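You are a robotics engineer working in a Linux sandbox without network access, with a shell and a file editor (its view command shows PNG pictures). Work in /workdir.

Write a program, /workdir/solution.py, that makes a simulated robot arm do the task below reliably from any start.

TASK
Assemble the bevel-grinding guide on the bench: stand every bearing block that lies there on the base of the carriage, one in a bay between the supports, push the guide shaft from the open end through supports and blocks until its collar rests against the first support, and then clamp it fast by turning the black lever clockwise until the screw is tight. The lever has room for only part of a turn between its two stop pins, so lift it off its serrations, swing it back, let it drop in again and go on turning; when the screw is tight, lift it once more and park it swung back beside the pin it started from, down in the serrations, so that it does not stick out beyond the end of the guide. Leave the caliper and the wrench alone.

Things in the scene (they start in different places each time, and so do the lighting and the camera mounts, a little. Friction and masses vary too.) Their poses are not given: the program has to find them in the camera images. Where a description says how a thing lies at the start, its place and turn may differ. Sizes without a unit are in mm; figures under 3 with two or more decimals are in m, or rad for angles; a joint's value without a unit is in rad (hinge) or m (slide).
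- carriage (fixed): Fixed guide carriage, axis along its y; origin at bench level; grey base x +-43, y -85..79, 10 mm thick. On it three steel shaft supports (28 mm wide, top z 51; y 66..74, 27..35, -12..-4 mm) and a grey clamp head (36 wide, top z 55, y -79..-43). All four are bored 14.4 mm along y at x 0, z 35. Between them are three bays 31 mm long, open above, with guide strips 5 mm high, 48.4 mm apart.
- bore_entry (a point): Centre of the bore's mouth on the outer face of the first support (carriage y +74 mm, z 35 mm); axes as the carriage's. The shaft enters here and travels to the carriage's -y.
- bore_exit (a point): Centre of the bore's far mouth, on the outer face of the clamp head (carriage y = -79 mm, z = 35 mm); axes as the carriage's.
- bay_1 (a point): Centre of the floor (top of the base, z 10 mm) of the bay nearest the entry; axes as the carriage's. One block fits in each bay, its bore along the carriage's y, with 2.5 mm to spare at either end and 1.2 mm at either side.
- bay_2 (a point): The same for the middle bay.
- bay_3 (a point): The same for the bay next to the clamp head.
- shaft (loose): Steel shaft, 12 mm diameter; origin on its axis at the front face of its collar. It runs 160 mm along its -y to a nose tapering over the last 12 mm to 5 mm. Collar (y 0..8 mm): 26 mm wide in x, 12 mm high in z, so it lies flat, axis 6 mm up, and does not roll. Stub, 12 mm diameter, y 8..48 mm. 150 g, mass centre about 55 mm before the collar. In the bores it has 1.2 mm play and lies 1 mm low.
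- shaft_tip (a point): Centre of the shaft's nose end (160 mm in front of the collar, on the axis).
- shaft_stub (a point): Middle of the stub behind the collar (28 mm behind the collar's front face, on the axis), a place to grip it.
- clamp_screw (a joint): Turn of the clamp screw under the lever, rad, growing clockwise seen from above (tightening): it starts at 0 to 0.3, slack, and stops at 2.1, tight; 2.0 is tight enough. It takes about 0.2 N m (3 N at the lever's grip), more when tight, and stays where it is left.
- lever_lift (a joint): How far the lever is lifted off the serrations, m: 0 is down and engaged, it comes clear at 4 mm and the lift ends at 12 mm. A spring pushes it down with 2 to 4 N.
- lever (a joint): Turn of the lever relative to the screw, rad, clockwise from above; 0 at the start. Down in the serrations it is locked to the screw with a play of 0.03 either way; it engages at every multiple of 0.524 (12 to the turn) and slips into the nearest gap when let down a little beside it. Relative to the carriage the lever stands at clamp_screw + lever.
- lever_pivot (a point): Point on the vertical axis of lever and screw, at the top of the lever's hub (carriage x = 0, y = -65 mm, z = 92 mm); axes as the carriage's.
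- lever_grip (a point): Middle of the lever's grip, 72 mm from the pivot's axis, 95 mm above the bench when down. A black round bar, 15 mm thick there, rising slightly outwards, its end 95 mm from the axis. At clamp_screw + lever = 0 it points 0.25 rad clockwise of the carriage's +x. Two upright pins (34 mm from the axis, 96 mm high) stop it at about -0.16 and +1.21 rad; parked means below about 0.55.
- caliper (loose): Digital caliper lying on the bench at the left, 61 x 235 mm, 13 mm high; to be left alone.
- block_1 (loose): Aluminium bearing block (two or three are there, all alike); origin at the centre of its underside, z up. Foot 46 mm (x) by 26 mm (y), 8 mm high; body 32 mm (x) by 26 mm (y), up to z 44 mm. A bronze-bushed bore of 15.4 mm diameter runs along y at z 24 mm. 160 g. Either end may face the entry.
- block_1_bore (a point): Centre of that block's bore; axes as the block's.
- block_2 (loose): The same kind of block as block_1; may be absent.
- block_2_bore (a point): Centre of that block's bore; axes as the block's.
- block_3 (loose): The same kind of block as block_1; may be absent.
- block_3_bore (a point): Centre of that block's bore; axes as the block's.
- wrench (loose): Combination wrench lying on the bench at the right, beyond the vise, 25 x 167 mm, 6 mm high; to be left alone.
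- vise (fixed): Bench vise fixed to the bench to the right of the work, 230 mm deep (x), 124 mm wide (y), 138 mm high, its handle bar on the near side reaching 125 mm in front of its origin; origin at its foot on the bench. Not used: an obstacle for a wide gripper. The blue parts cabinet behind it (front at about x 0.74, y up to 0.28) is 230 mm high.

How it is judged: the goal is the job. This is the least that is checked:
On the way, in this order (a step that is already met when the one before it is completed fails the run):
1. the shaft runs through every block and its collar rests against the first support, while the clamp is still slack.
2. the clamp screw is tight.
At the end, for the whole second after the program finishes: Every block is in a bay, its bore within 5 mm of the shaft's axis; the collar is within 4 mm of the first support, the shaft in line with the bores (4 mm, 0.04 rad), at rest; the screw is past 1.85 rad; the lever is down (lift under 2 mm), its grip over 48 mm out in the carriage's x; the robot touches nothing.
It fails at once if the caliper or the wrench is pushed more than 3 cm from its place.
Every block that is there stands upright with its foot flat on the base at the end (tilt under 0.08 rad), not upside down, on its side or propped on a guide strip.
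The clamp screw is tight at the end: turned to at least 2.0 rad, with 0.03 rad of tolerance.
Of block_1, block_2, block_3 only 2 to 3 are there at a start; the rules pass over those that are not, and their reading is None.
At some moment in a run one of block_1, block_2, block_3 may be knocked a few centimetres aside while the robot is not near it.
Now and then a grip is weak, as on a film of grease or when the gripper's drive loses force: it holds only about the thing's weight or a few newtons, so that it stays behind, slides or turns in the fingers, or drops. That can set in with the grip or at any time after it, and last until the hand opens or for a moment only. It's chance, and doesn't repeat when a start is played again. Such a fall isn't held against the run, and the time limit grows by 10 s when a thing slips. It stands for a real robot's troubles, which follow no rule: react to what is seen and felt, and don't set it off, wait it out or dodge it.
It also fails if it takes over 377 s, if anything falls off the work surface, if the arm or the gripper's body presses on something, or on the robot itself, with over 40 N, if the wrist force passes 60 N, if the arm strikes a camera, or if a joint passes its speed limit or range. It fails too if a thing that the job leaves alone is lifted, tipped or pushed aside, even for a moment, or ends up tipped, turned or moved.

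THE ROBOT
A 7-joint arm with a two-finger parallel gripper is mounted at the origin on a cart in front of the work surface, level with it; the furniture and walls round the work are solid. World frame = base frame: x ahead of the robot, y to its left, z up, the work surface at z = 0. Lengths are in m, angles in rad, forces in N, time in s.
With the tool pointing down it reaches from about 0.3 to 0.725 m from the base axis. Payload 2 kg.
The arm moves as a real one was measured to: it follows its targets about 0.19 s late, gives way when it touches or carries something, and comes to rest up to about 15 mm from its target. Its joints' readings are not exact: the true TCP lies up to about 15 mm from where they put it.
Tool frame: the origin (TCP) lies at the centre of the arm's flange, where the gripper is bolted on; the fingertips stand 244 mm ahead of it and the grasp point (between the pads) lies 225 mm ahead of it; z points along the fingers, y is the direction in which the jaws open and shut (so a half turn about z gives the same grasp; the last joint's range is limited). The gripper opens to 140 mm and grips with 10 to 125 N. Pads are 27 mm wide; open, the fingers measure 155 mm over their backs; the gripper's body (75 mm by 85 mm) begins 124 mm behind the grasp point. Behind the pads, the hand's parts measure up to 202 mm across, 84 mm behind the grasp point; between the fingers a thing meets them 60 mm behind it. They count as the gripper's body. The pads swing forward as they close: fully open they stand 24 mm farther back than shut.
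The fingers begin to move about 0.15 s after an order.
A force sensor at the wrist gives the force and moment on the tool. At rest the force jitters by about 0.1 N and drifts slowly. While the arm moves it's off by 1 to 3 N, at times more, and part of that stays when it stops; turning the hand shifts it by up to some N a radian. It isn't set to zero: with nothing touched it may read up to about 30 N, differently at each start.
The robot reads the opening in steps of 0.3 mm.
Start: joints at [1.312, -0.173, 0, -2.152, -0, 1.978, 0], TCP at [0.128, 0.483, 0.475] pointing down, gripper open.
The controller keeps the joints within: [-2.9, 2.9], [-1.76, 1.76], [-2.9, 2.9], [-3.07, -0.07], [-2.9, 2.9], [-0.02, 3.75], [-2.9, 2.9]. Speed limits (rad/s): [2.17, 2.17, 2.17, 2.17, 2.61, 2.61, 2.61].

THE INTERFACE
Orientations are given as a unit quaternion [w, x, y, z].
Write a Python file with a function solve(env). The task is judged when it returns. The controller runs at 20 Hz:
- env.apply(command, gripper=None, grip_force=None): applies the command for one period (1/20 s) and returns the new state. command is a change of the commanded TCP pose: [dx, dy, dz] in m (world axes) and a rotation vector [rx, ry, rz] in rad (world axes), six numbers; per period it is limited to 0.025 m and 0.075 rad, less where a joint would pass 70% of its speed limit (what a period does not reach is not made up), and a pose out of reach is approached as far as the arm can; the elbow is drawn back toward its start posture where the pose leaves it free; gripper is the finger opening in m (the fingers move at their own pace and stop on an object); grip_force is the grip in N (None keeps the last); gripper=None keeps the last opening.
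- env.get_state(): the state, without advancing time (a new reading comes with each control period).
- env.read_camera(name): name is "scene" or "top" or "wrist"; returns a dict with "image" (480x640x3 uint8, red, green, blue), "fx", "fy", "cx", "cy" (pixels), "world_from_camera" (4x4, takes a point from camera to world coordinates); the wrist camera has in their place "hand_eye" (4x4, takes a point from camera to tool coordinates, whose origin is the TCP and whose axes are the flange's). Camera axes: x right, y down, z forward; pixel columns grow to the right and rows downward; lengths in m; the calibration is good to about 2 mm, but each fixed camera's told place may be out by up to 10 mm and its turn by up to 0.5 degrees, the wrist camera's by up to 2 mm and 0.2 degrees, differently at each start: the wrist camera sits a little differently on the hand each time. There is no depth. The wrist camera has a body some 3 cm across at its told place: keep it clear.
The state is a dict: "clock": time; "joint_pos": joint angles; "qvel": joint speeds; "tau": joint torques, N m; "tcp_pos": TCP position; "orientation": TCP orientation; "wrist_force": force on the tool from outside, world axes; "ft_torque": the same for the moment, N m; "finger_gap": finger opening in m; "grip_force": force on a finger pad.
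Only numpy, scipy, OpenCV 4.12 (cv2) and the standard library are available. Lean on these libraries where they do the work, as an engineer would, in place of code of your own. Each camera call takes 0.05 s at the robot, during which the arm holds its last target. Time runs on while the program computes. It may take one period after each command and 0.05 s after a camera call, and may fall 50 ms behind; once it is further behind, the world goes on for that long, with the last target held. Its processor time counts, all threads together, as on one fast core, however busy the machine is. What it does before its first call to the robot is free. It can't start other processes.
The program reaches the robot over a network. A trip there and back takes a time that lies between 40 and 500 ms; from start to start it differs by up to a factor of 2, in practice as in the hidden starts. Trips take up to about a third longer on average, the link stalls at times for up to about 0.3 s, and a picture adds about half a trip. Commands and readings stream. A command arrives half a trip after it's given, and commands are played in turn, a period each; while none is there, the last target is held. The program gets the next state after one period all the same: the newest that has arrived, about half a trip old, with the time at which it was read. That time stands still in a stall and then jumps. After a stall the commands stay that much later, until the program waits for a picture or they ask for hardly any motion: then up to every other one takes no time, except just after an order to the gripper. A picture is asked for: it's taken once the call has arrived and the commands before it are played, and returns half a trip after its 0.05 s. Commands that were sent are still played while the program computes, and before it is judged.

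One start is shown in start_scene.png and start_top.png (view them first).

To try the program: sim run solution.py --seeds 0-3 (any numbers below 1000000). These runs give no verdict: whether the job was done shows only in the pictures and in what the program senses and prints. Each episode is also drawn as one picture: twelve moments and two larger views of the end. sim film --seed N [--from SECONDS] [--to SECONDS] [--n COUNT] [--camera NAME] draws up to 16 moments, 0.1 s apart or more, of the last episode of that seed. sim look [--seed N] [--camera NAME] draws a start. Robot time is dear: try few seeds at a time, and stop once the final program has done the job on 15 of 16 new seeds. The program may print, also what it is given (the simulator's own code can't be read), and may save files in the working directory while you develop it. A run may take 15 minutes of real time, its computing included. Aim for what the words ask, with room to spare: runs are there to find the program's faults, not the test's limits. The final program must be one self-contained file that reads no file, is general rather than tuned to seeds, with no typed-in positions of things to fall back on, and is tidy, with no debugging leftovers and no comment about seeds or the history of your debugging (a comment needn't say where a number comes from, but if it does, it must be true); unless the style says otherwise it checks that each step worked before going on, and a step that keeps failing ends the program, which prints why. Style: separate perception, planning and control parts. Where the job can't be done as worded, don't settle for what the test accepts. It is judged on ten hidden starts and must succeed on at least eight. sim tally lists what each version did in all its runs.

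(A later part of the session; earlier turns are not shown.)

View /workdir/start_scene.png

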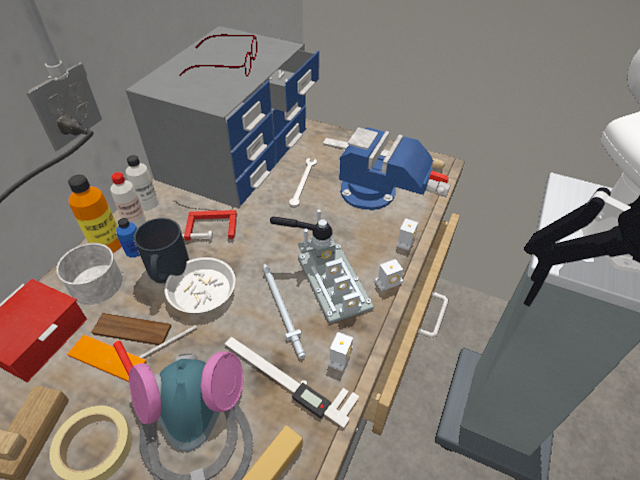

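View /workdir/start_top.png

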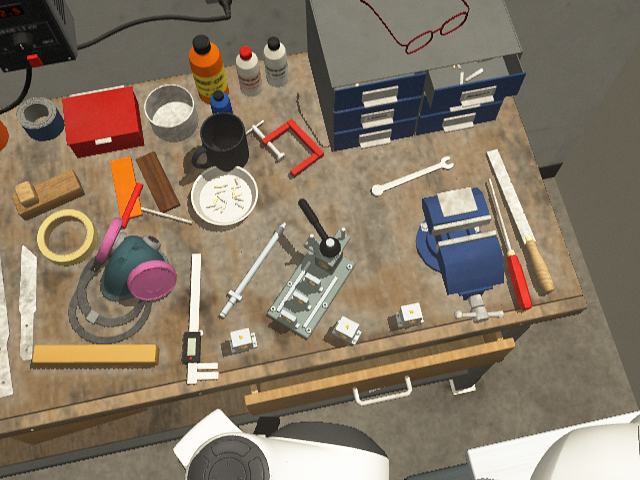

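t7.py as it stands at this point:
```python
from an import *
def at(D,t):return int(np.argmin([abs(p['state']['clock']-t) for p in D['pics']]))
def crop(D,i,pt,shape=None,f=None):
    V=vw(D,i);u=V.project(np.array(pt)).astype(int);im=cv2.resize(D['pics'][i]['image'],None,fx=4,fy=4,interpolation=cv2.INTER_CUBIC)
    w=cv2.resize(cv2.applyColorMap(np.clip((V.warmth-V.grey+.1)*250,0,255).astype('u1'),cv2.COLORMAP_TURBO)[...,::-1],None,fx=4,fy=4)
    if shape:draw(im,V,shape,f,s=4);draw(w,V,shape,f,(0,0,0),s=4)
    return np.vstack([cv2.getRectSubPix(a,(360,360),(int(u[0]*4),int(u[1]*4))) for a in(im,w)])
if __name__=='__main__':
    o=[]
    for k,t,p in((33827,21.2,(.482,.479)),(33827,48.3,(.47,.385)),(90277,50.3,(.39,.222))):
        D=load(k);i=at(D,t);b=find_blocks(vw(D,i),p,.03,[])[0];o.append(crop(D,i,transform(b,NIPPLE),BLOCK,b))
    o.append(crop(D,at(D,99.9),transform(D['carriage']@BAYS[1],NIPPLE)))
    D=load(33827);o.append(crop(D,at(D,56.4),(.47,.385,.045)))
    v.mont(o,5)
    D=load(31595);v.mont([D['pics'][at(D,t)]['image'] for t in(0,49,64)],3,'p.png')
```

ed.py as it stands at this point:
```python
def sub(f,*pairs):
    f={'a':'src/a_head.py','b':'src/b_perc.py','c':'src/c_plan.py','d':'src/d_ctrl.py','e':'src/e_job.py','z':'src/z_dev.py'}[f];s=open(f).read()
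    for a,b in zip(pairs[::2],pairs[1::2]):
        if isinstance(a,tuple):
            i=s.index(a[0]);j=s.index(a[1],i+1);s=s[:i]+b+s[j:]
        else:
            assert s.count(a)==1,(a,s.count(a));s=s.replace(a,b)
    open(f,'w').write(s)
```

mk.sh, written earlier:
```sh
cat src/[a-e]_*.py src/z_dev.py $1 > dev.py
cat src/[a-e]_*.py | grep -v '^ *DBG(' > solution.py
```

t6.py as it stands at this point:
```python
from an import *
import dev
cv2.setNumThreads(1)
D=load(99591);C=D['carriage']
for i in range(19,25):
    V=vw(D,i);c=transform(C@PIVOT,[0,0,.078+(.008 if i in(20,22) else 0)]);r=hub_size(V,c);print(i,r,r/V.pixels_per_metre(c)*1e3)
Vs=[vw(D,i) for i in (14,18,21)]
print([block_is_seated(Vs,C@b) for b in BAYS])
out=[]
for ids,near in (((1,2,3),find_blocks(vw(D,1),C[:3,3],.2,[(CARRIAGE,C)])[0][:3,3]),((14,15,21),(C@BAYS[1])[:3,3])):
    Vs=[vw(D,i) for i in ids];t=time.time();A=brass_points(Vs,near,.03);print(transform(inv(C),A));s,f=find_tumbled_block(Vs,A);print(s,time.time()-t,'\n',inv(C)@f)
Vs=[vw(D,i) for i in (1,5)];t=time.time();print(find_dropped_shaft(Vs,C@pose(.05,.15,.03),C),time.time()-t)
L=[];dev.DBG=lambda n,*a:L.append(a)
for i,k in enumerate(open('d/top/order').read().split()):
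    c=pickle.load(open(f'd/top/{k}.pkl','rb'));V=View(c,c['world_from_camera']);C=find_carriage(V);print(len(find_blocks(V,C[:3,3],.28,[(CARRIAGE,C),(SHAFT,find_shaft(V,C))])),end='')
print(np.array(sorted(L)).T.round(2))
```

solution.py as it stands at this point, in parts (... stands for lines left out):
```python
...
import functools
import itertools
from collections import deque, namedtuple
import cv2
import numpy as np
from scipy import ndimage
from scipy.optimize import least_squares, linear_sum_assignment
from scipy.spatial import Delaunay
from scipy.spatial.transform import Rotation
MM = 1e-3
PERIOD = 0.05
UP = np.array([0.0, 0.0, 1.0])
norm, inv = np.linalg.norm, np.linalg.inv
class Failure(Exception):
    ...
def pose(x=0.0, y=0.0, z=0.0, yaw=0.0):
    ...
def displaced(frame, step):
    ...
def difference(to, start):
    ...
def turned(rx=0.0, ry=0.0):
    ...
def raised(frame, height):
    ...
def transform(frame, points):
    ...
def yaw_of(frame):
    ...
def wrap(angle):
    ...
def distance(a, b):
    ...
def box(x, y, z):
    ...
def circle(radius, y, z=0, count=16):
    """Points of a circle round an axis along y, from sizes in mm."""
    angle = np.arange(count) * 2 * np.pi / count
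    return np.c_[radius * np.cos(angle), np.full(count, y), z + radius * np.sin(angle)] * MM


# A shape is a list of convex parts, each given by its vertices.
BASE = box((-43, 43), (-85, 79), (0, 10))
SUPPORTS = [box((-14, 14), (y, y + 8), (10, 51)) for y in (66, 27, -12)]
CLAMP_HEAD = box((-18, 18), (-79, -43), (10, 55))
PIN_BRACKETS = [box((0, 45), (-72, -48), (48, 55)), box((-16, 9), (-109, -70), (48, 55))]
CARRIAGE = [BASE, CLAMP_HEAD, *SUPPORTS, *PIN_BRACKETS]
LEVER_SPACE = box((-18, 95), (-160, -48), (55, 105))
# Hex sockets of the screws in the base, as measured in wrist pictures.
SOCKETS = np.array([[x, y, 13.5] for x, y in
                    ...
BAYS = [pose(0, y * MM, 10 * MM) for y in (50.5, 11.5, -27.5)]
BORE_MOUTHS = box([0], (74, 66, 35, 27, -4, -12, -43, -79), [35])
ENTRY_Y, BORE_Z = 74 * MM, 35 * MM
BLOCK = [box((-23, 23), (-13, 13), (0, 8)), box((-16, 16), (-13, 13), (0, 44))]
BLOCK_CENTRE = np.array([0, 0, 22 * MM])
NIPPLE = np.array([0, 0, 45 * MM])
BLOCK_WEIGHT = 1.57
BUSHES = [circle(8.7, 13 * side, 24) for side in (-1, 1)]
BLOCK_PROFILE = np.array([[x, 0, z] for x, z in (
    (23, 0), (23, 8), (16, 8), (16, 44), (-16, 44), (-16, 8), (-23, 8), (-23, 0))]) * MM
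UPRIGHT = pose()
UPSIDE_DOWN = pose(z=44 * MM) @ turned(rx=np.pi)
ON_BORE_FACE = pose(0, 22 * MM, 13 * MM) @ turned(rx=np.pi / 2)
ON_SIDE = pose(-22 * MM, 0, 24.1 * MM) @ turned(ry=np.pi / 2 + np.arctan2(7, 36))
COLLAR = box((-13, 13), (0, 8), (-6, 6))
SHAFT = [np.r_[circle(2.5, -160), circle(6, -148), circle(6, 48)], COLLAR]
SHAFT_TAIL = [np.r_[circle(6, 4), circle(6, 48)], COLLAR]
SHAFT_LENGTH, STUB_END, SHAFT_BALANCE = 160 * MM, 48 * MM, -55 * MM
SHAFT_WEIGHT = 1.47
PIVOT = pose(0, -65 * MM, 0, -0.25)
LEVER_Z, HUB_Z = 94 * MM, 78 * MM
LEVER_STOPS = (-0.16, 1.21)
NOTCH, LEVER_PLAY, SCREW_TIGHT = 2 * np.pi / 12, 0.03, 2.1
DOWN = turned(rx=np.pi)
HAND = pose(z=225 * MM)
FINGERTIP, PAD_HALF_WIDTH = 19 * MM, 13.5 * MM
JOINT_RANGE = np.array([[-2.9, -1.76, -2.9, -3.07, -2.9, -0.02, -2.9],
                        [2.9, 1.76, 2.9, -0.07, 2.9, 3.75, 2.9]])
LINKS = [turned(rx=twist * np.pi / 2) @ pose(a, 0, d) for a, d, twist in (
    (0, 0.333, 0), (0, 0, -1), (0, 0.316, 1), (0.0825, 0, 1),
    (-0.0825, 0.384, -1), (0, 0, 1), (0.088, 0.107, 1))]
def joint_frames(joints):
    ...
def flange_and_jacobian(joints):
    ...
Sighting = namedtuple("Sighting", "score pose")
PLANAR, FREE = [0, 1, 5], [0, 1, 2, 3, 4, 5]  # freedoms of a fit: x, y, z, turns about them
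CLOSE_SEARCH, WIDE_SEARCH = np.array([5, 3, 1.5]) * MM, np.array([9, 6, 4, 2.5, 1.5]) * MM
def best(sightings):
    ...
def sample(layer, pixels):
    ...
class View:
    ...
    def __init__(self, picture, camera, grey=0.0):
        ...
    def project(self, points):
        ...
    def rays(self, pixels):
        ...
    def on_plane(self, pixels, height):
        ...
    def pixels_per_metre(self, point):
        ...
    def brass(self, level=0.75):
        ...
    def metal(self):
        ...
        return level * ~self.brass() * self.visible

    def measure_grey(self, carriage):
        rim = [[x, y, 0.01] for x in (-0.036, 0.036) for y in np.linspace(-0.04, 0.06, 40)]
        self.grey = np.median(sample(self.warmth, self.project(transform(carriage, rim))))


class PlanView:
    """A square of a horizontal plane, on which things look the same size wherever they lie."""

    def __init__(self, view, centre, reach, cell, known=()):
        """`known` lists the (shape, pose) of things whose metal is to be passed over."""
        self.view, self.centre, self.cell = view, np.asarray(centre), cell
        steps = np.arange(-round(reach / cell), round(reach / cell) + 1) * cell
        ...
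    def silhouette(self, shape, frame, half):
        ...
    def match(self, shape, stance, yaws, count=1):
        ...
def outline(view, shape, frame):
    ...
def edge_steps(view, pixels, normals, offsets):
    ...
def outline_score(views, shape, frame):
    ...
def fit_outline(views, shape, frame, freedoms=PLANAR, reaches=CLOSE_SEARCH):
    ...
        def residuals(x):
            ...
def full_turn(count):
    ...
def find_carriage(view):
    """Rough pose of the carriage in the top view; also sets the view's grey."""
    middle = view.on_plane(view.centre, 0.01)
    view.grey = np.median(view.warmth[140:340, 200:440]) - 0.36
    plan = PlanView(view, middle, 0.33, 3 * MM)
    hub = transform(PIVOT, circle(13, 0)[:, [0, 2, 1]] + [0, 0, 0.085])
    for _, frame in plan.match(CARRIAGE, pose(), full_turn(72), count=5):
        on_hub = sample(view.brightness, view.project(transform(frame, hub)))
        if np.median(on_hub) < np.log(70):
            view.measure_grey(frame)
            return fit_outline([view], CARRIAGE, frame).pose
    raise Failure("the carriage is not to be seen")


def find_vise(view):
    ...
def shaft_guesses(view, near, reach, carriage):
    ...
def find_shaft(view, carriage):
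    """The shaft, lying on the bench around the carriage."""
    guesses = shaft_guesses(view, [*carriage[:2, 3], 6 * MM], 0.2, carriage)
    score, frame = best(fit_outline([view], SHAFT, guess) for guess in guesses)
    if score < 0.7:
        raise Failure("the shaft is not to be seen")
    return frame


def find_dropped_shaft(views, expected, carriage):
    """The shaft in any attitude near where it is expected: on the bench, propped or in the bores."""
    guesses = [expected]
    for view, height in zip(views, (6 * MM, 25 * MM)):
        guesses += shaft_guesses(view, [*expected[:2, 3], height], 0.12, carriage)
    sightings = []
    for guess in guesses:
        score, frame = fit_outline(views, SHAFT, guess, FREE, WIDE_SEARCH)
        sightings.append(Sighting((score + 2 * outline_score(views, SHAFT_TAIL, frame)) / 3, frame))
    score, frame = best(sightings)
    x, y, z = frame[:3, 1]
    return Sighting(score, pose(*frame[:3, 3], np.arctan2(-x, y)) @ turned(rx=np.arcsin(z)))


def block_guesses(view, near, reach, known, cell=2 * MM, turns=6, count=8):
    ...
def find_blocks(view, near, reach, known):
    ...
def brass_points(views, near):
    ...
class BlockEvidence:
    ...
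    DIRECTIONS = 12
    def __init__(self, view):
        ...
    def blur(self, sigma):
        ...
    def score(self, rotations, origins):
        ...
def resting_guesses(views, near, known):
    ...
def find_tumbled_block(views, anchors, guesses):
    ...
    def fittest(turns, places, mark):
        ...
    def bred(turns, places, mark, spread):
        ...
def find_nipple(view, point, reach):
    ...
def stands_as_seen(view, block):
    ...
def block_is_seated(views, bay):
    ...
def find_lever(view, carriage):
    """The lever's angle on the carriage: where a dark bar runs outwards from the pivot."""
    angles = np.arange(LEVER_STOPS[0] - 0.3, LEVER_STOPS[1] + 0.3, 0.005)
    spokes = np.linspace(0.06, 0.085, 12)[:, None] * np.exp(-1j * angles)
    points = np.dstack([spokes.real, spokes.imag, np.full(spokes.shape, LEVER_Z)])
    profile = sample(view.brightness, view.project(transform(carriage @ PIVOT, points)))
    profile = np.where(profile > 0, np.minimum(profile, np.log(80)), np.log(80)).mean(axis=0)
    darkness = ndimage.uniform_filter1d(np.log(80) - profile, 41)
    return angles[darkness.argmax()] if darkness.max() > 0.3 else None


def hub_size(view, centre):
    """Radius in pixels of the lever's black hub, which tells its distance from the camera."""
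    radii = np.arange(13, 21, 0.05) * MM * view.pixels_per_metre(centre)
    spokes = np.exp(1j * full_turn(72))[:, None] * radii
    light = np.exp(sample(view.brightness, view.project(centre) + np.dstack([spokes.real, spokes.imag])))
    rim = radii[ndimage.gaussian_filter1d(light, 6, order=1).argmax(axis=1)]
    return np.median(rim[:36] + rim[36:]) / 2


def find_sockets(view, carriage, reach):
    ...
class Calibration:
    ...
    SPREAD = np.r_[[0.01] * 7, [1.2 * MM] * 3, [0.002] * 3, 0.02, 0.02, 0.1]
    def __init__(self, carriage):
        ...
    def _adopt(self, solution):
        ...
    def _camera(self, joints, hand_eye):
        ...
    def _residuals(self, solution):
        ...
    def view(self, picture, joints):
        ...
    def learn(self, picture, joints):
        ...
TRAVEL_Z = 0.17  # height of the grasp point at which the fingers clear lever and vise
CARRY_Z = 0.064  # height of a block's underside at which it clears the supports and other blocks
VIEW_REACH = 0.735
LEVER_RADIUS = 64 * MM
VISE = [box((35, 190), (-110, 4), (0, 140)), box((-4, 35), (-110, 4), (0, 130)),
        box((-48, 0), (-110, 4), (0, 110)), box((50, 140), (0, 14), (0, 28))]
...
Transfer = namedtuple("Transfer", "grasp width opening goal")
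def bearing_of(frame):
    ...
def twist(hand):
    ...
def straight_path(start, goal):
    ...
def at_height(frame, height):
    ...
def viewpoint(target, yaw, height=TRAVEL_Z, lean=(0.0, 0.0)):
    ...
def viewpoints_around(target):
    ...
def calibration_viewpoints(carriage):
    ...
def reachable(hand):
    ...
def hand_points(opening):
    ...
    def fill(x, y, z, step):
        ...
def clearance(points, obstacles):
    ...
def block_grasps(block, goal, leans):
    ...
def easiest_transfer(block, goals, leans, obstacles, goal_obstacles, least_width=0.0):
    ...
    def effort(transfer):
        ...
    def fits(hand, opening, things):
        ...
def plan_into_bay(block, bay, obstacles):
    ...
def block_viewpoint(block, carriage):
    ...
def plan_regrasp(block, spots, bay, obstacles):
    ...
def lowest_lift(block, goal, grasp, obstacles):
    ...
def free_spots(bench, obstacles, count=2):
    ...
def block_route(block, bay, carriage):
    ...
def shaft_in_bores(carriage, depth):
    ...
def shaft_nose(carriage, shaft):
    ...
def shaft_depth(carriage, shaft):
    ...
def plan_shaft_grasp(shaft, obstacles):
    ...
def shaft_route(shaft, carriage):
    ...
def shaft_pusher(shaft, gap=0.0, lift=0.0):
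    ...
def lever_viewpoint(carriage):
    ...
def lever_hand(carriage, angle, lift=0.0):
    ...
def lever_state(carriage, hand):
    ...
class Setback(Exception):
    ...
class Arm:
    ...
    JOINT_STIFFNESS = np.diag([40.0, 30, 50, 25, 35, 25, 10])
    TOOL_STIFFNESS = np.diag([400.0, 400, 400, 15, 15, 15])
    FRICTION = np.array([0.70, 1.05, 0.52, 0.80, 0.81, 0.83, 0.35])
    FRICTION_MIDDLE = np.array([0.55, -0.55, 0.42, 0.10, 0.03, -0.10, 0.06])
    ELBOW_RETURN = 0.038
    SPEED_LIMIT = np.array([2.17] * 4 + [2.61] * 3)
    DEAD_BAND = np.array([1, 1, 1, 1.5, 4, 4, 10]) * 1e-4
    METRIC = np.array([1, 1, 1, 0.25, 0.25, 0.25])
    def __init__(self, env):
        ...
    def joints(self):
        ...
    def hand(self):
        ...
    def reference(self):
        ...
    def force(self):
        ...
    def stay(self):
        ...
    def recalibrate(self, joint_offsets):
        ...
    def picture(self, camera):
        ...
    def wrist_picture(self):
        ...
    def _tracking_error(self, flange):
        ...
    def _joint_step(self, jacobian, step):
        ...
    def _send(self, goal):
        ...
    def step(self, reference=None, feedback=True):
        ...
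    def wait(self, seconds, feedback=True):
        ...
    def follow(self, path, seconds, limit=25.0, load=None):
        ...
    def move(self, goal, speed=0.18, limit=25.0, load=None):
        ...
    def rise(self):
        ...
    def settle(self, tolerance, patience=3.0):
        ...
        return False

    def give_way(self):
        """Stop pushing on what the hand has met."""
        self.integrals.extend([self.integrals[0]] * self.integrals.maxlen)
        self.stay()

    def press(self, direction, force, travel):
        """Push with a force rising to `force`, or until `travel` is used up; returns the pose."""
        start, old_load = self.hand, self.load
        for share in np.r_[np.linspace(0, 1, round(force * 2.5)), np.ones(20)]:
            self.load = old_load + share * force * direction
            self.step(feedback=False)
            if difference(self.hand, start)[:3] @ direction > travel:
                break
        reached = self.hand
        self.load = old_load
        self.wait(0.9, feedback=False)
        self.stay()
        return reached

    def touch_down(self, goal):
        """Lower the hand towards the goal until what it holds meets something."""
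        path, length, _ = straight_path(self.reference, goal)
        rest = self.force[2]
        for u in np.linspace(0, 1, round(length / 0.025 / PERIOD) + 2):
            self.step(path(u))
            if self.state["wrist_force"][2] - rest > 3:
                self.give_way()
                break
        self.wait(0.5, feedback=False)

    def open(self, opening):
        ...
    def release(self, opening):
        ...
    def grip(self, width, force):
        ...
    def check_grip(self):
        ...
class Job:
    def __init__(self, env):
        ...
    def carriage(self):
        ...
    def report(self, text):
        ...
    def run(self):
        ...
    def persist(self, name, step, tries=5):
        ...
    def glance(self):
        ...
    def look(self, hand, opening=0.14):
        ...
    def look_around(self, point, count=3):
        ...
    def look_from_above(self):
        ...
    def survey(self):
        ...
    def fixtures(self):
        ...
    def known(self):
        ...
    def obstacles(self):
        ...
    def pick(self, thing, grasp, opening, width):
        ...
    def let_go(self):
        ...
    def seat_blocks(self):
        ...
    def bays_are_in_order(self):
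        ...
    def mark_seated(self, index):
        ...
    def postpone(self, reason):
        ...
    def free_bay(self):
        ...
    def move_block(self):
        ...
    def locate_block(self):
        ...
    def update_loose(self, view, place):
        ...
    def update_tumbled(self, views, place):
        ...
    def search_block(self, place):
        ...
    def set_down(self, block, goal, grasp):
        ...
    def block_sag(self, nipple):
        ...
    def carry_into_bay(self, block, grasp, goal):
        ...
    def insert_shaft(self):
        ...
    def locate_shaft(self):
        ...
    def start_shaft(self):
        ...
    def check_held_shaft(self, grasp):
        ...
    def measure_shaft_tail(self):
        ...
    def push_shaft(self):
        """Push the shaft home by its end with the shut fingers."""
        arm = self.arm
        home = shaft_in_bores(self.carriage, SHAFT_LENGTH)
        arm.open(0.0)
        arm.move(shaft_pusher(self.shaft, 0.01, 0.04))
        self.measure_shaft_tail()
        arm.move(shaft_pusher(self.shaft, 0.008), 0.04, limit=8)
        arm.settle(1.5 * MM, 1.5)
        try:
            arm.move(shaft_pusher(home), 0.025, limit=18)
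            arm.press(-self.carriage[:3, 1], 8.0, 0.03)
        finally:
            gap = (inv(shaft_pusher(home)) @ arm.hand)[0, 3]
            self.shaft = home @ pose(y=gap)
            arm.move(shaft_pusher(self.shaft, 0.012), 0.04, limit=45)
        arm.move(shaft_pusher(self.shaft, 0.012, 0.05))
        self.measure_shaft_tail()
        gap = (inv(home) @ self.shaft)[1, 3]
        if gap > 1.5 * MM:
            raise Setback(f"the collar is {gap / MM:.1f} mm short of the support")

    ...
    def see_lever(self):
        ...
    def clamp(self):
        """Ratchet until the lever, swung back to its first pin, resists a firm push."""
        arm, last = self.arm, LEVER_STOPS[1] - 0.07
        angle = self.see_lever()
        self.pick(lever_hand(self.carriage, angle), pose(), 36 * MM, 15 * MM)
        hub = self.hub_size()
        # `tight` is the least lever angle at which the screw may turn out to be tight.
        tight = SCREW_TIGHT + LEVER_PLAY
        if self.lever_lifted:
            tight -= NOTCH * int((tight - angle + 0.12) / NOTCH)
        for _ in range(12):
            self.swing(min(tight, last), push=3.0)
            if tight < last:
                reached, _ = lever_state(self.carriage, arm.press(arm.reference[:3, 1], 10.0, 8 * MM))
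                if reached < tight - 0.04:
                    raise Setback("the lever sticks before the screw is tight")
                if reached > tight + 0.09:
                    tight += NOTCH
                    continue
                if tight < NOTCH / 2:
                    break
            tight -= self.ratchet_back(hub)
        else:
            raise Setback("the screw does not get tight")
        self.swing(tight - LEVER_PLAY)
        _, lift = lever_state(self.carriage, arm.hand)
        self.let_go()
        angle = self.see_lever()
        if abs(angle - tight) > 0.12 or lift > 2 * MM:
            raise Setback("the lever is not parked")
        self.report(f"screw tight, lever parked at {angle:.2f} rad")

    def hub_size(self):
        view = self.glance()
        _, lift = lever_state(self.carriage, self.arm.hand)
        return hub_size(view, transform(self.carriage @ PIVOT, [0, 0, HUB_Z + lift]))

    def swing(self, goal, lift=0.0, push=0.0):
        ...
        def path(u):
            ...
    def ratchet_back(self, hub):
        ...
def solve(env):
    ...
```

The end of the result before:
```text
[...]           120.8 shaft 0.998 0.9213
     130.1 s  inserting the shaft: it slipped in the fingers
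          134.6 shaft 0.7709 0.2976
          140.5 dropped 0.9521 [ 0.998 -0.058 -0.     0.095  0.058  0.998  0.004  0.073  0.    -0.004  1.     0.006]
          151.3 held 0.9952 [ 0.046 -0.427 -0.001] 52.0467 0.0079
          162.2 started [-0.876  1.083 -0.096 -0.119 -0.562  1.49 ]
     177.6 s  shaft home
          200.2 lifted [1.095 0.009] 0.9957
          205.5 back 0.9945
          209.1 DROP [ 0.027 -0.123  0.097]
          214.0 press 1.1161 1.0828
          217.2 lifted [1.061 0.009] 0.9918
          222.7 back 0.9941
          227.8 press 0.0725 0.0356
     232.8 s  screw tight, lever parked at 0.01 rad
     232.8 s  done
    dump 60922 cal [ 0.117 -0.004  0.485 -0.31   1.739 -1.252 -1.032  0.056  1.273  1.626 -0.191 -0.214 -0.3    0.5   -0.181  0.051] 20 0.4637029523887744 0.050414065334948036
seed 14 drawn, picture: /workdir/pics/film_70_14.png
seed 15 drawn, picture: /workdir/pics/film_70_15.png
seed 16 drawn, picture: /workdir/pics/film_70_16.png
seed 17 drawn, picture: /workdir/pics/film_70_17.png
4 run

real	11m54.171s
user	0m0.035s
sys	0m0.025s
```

```bash
cd /workdir; python3 - <<'E'
from t7 import *
for k,a,b in((58861,123,126.9),(58861,143.5,147.3),(60922,126.5,130.3),(97601,133.5,137.2)):
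    D=load(k);print(k,*['%.1f:z%.1f g%.1f f%.0f|'%(l[0]['clock'],1e3*(joint_frames(l[0]['joint_pos']+l[2])[-1]@HAND)[2,3],l[0]['finger_gap']*1e3,l[0]['grip_force']) for l in D['log'][::3] if a<l[0]['clock']<b])
o=[]
for k,ts in((97601,(146.8,151.6,172,180,217,239,259.6)),(54653,(226.7,235.5,243)),(58861,(147,154))):
    D=load(k);o+=[D['pics'][at(D,t)]['image'] for t in ts]
v.mont(o,3)
E
```

View /workdir/m.png

```text
58861 123.2:z21.0 g30.0 f0| 123.3:z21.0 g30.0 f0| 123.5:z20.9 g30.0 f0| 123.6:z20.6 g30.0 f0| 123.8:z20.5 g30.0 f0| 123.9:z20.8 g7.9 f52| 124.1:z20.8 g7.9 f52| 124.2:z20.7 g11.1 f8| 124.4:z20.6 g11.7 f3| 124.5:z20.5 g11.7 f3| 124.7:z21.2 g11.7 f3| 124.8:z25.1 g11.7 f2| 126.8:z53.6 g0.0 f0|
58861 143.7:z21.5 g30.0 f0| 143.8:z21.5 g30.0 f0| 143.9:z21.4 g30.0 f0| 144.1:z21.2 g30.0 f0| 144.2:z21.0 g30.0 f0| 144.4:z20.8 g30.0 f0| 144.5:z20.6 g30.0 f0| 144.7:z20.7 g18.0 f0| 144.8:z21.3 g7.9 f52| 145.0:z21.0 g7.9 f52| 145.2:z20.9 g9.5 f30| 145.2:z20.9 g9.5 f30| 145.3:z20.9 g9.5 f30| 145.6:z22.7 g9.5 f29| 147.1:z51.4 g7.3 f55| 147.2:z51.4 g7.3 f55|
60922 126.5:z21.2 g30.0 f0| 126.7:z21.3 g30.0 f0| 126.8:z21.3 g30.0 f0| 126.9:z21.3 g30.0 f0| 127.0:z21.3 g30.0 f0| 127.2:z21.0 g30.0 f0| 127.4:z20.7 g30.0 f0| 127.5:z20.5 g30.0 f0| 127.6:z20.5 g27.8 f0| 127.8:z20.8 g7.9 f52| 128.0:z20.8 g10.1 f22| 128.1:z20.6 g11.1 f10| 128.2:z20.6 g11.1 f10| 128.5:z20.6 g11.1 f10| 128.6:z21.0 g11.1 f10| 130.1:z53.7 g0.0 f0| 130.2:z53.7 g0.0 f0|
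97601 133.6:z20.2 g30.0 f0| 133.8:z20.2 g30.0 f0| 133.9:z20.2 g30.0 f0| 134.0:z20.2 g30.0 f0| 134.2:z20.3 g30.0 f0| 134.3:z20.2 g30.0 f0| 134.5:z20.8 g7.9 f52| 134.7:z20.5 g7.9 f52| 134.8:z20.5 g7.9 f52| 134.9:z20.5 g7.9 f52| 135.1:z20.6 g7.9 f52| 135.2:z20.8 g7.9 f52| 135.4:z23.2 g7.9 f52| 136.9:z49.9 g7.9 f52| 137.1:z49.9 g7.9 f52|
```

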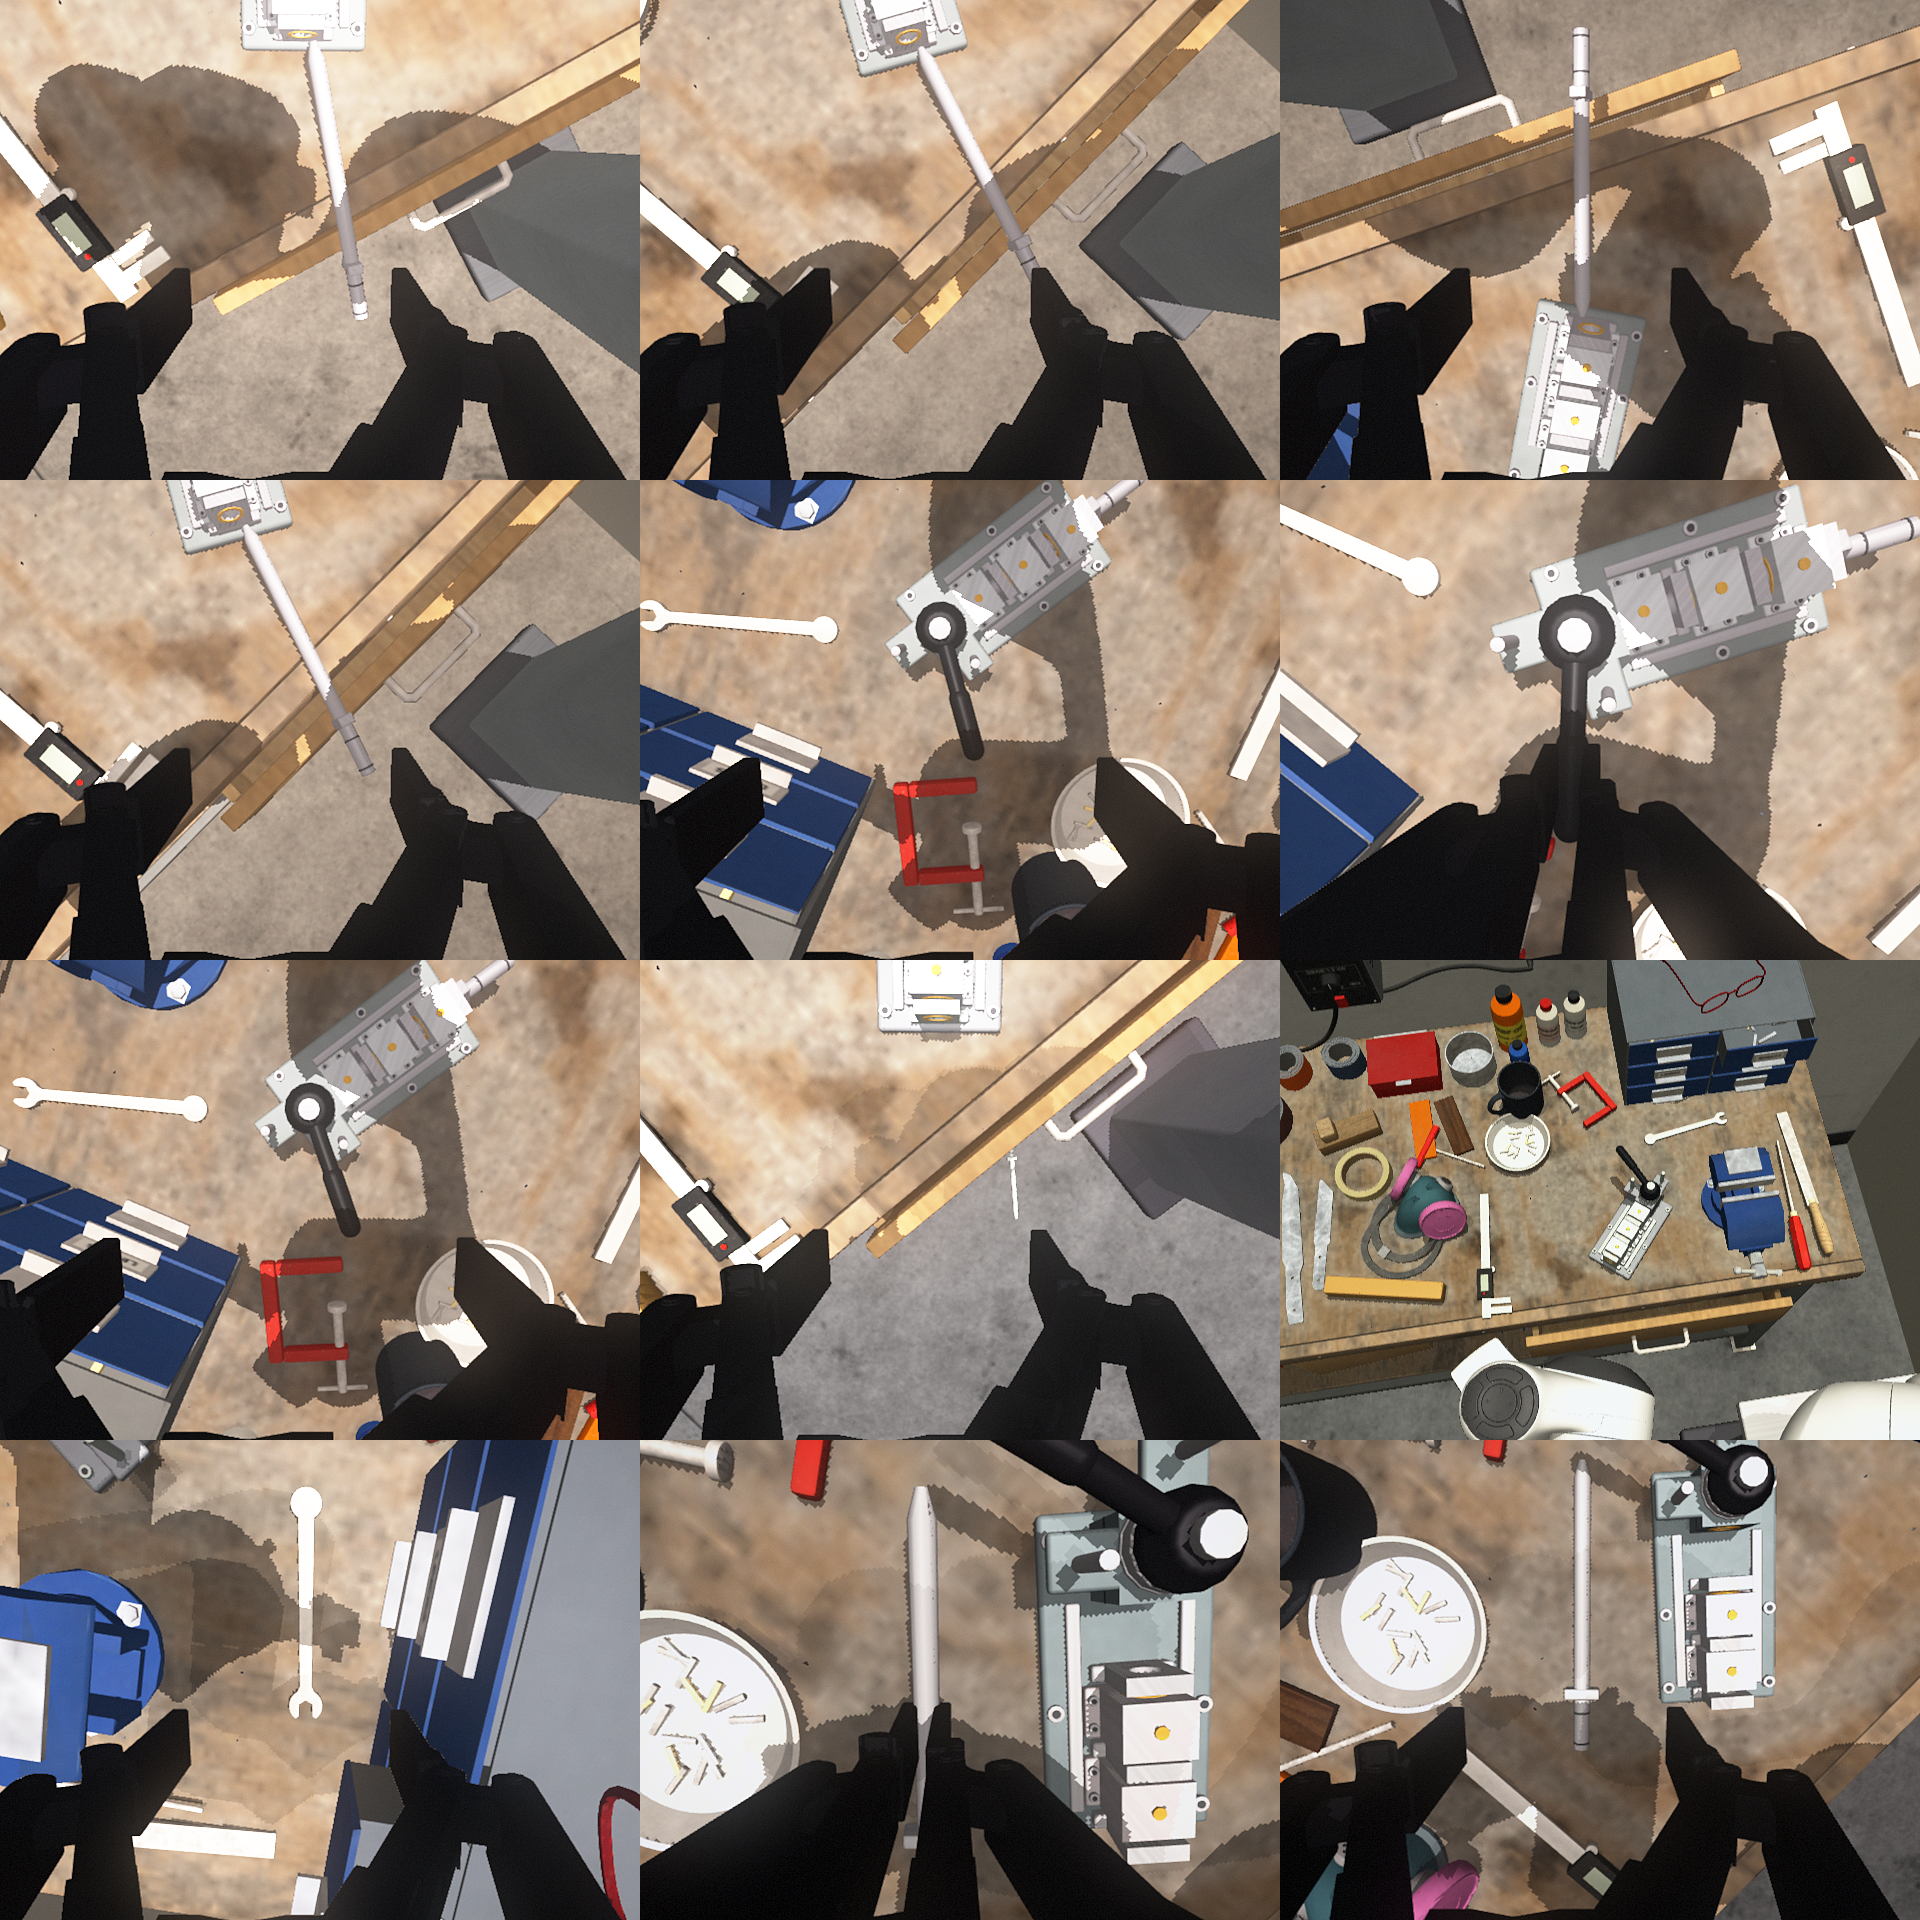

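```bash
cd /workdir; python3 - <<'E'
from ed import sub
sub('b',('    profile = sample(view.brightness, view.project(transform(carriage @ PIVOT','def hub_size'),'''    neutral = np.abs(view.warmth - view.grey + 0.09) < 0.21
    dark = (neutral & (view.brightness < np.log(140))) | view.black
    profile = sample(dark, view.project(transform(carriage @ PIVOT, points))).mean(axis=0)
    profile = ndimage.gaussian_filter1d(profile, 16)
    return angles[profile.argmax()] if profile.max() > 0.5 else None


''','where a dark bar','where a dark grey bar',
'''        if np.median(on_hub) < np.log(70):''','''        on_base = sample(view.brightness, view.project(transform(frame, BASE_RIM)))
        DBG("hub", np.median(on_hub) - np.median(on_base))
        if np.median(on_hub) < np.median(on_base) - 0.7:''',
('        rim = [[x, y, 0.01]','class PlanView'),'''        self.grey = np.median(sample(self.warmth, self.project(transform(carriage, BASE_RIM))))


''',
'''    if score < 0.7:
        raise Failure("the shaft''','''    DBG("top shaft", score, outline_score([view], SHAFT_TAIL, frame))
    if score < 0.7 or outline_score([view], SHAFT_TAIL, frame) < 0.65:
        raise Failure("the shaft''',
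'''    for guess in guesses:
        score, frame = fit_outline(views, SHAFT, guess, FREE, WIDE_SEARCH)
        sightings.append(Sighting((score + 2 * outline_score(views, SHAFT_TAIL, frame)) / 3, frame))
''','''    for guess in guesses:
        score, frame = fit_outline(views, SHAFT, guess, FREE, WIDE_SEARCH)
        collar = max(outline_score(views, [COLLAR], frame @ turned(ry=roll))
                     for roll in full_turn(8) / 2)
        sightings.append(Sighting((2 * score + collar) / 3, frame))
''')
sub('a','SUPPORTS =','BASE_RIM = box((-36, 36), range(-40, 60, 3), [10])\nSUPPORTS =')
sub('d',('    def press(','    def touch_down'),'''    def press(self, force):
        """Build up a force on what the hand touches, hold it for a moment and take it off."""
        for share in np.r_[np.linspace(0, 1, 15), np.ones(15), np.zeros(18)]:
            self.load = share * force
            self.step(feedback=False)
        self.stay()

''')
sub('e','arm.press(-self.carriage[:3, 1], 8.0, 0.03)','arm.press(-8.0 * self.carriage[:3, 1])',
('                reached, _ = lever_state(self.carriage, arm.press','                    tight += NOTCH'),'''                if not self.screw_holds(tight):
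''',
'    def hub_size','''    def screw_holds(self, tight):
        """Lean on the lever with four times the running force, going along if it yields."""
        arm = self.arm
        farthest = 0.0
        for force in np.r_[np.linspace(3, 12, 15), np.full(35, 12.0), np.full(16, 2.0)]:
            angle, _ = lever_state(self.carriage, arm.hand)
            farthest = max(farthest, angle - tight)
            hand = lever_hand(self.carriage, angle)
            arm.load = (force if farthest < 0.1 else 2.0) * hand[:3, 1]
            arm.step(hand, feedback=False)
        DBG("press", tight, farthest, angle - tight)
        if angle < tight - 0.06:
            raise Setback("the lever sticks before the screw is tight")
        return farthest < 0.1

    def hub_size''')
E
cat > slack.py <<'E'


class TestJob(Job):
    def run(self):
        self.survey(); self.lever_lifted = True
        self.persist("clamping", self.clamp)
E
sh mk.sh slack.py; python3 - <<'E'
from t7 import *
import dev,glob
cv2.setNumThreads(1)
L=[];dev.DBG=lambda n,*a:L.extend(a)
for k in open('d/top/order').read().split():
    c=pickle.load(open(f'd/top/{k}.pkl','rb'));V=View(c,c['world_from_camera']);C=find_carriage(V);print(len(find_blocks(V,C[:3,3],.28,[(CARRIAGE,C),(SHAFT,find_shaft(V,C))])),end='')
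L=np.reshape(L,(-1,3));print(L.min(0),L.max(0));dev.DBG=DBG
D=load(54653);V=vw(D,at(D,235.5))
try:find_shaft(V,D['carriage'])
except Failure as e:print(e)
for k,ts in((97601,(146.8,149.3,151.6)),(97601,(172,177.5,180.3)),(54653,(226.7,229,231.6)),(58861,(130.8,133.5,136))):
    D=load(k);C=D['carriage'];t=time.time();s,f=find_dropped_shaft([vw(D,at(D,t)) for t in ts],C@(pose(0,.233,.035) if k!=58861 else pose(.1,.07,.035)),C);print(s,(inv(C)@f)[:3,[1,3]].T.ravel(),time.time()-t)
for f in glob.glob('d/r*.pkl'):
    D=pickle.load(open(f,'rb'));print(f,[find_lever(vw(D,i),D['carriage']) for i,p in enumerate(D['pics']) if distance(joint_frames(p['state']['joint_pos']+D['dq'])[-1]@HAND,lever_viewpoint(D['carriage']))<.015])
E
sim run dev.py --seeds 13,14
```

```text
22333233333322323332[-2.134  1.     0.934] [-1.331  1.     0.97 ]
      0.0 top shaft 0.7924 0.4495
the shaft is not to be seen
0.7432064484798584 [-0.189  0.979 -0.075 -0.037  0.231  0.002] 3.2036077976226807
0.7476279295098776 [-0.19   0.979 -0.073 -0.037  0.232  0.002] 3.2803149223327637
0.4529701949714881 [-0.555  0.829  0.071  0.191  0.193  0.01 ] 3.1171457767486572
0.9124540198372469 [ 0.074  0.997 -0.003  0.103  0.065  0.006] 3.3394455909729004
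d/r26631.pkl [np.float64(0.015000000000000457)]
d/r14415.pkl []
d/r90277.pkl [np.float64(0.07500000000000051), np.float64(0.010000000000000453)]
d/r33827.pkl [np.float64(0.23500000000000065), np.float64(0.010000000000000453)]
d/r60922.pkl [np.float64(0.14000000000000057), np.float64(0.010000000000000453)]
d/r36678.pkl []
d/r51200.pkl [None, None]
d/r31595.pkl [np.float64(0.09500000000000053), np.float64(0.0050000000000004485)]
d/r99591.pkl []
d/r57755.pkl [np.float64(0.0600000000000005), np.float64(0.0050000000000004485)]
d/r97601.pkl [None, None, None, None, None, None]
d/r54653.pkl []
d/r39173.pkl []
d/r58861.pkl [None, np.float64(0.0050000000000004485)]
d/r22779.pkl []
d/r21059.pkl [np.float64(0.15000000000000058), np.float64(0.0050000000000004485)]
d/r44414.pkl [np.float64(0.2950000000000007), np.float64(0.010000000000000453)]
seed 13: ran (85.12 s, 2.16 s of it while the program computed)
  peaks (forces smoothed over 0.04 s; joint_speed as a share of its limit): {'wrist_N': 12.1, 'joint_speed': 0.49}
  printed:
          0.5 hub -1.4656
          17.1 top shaft 1.0 0.954
      17.1 s  found 2 blocks
          30.7 swing 0.5592 [0.562 0.001] 51.6375
          33.9 press 0.5592 0.1442 0.1377
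          36.2 swing 1.0828 [1.079 0.001] 51.6347
          39.5 press 1.0828 0.1368 0.1145
          41.4 swing 1.14 [1.167 0.001] 51.8035
          42.3 swing 1.1367 [1.143 0.001] 51.7809
          46.9 lifted [1.129 0.009] 0.9929
          51.0 swing 0.0895 [0.096 0.011] 51.166
          52.5 back 0.9936
          56.1 swing 0.5592 [0.56  0.001] 51.5572
          59.4 press 0.5592 0.1455 0.1287
          61.6 swing 1.0828 [1.078 0.001] 51.5789
          65.0 press 1.0828 0.0406 0.0156
          65.9 swing 1.0686 [1.072 0.001] 51.5449
          68.1 lifted [1.067 0.009] 0.9922
          72.0 swing 0.0214 [0.027 0.01 ] 51.1759
          73.3 back 0.9966
          75.2 swing 0.0356 [0.038 0.001] 51.6509
          78.5 press 0.0356 0.0481 0.0197
          79.6 swing 0.0056 [0.012 0.001] 51.5872
      83.5 s  screw tight, lever parked at 0.01 rad
    dump 26631 cal [-0.055  0.183  0.655 -0.214  1.708 -1.366 -1.061 -0.814  0.059  0.599 -1.56  -0.611 -0.253 -0.56  -0.123  0.076] 7 0.28644675362997757 -0.03274874625192664
seed 14: ran (32.02 s, 1.96 s of it while the program computed)
  peaks (forces smoothed over 0.04 s; joint_speed as a share of its limit): {'wrist_N': 1.65, 'joint_speed': 0.49}
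  printed:
          0.3 hub -1.6601
          14.8 top shaft 1.0 0.9476
      14.8 s  found 3 blocks
      18.9 s  clamping: the lever is not to be seen
      21.7 s  clamping: the lever is not to be seen
      24.3 s  clamping: the lever is not to be seen
      27.0 s  clamping: the lever is not to be seen
      29.6 s  clamping: the lever is not to be seen
      30.4 s  stopped: clamping failed 5 times, at last because the lever is not to be seen
    dump 97601 cal [ 0.158  0.118  0.245 -0.229  1.738 -1.306 -0.854 -0.65  -0.059  0.408 -0.403  0.662  0.041  0.023 -0.567 -0.044] 10 0.3028393107776814 0.016207779144962794
seed 13 drawn, picture: /workdir/pics/film_72_13.png
seed 14 drawn, picture: /workdir/pics/film_72_14.png
2 run
```

```bash
cd /workdir; cat > t10.py <<'E'
from t7 import *
import glob
for f in glob.glob('d/r*.pkl'):
    D=pickle.load(open(f,'rb'))
    for i,p in enumerate(D['pics']):
      if distance(joint_frames(p['state']['joint_pos']+D['dq'])[-1]@HAND,lever_viewpoint(D['carriage']))<.015:
        V=vw(D,i);an=np.arange(-.3,.7,.06);s=np.linspace(.06,.085,12)[:,None]*np.exp(-1j*an);px=V.project(transform(D['carriage']@PIVOT,np.dstack([s.real,s.imag,0*s.real+.094])))
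        a=find_lever(V,D['carriage']);print(f,a)
        if a is None:print((sample(V.warmth,px).mean(0)-V.grey).round(2),'\n',np.exp(sample(V.brightness,px).mean(0)).round(),np.exp(V.brightness.max()))
E
python3 t10.py | grep -A2 None | head -20
```

```text
d/r51200.pkl None
[0.26 0.27 0.27 0.3  0.24 0.13 0.11 0.15 0.25 0.25 0.27 0.28 0.26 0.28 0.28 0.27 0.27] 
 [156. 152. 151. 150.  71.  42.  48.  35. 152. 150. 153. 156. 160. 154. 155. 150. 136.] 260.00006
d/r51200.pkl None
[0.26 0.27 0.27 0.29 0.15 0.1  0.14 0.25 0.25 0.26 0.27 0.28 0.26 0.27 0.28 0.27 0.27] 
 [154. 150. 149. 144.  39.  50.  40.  98. 150. 149. 152. 155. 159. 154. 153. 141. 133.] 260.00006
--
d/r97601.pkl None
[0.22 0.22 0.23 0.24 0.23 0.24 0.14 0.11 0.16 0.27 0.29 0.28 0.26 0.24 0.23 0.23 0.25] 
 [185. 185. 182. 181. 180. 164.  56.  73.  56. 119. 150. 152. 162. 173. 172. 174. 177.] 260.00006
d/r97601.pkl None
[0.22 0.22 0.23 0.23 0.23 0.23 0.15 0.1  0.15 0.27 0.29 0.28 0.27 0.24 0.23 0.23 0.25] 
 [184. 184. 183. 181. 179. 164.  57.  76.  55. 121. 151. 147. 159. 172. 171. 174. 178.] 260.00006
d/r97601.pkl None
[0.22 0.22 0.23 0.23 0.23 0.24 0.14 0.1  0.15 0.27 0.29 0.28 0.26 0.24 0.23 0.23 0.25] 
 [185. 184. 183. 180. 177. 162.  56.  74.  55. 122. 151. 148. 154. 171. 171. 173. 178.] 260.00006
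d/r97601.pkl None
[0.22 0.22 0.23 0.23 0.24 0.24 0.14 0.1  0.15 0.27 0.28 0.28 0.26 0.24 0.23 0.23 0.25] 
 [185. 185. 182. 181. 179. 160.  56.  75.  55. 122. 151. 145. 159. 171. 171. 173. 177.] 260.00006
d/r97601.pkl None
```

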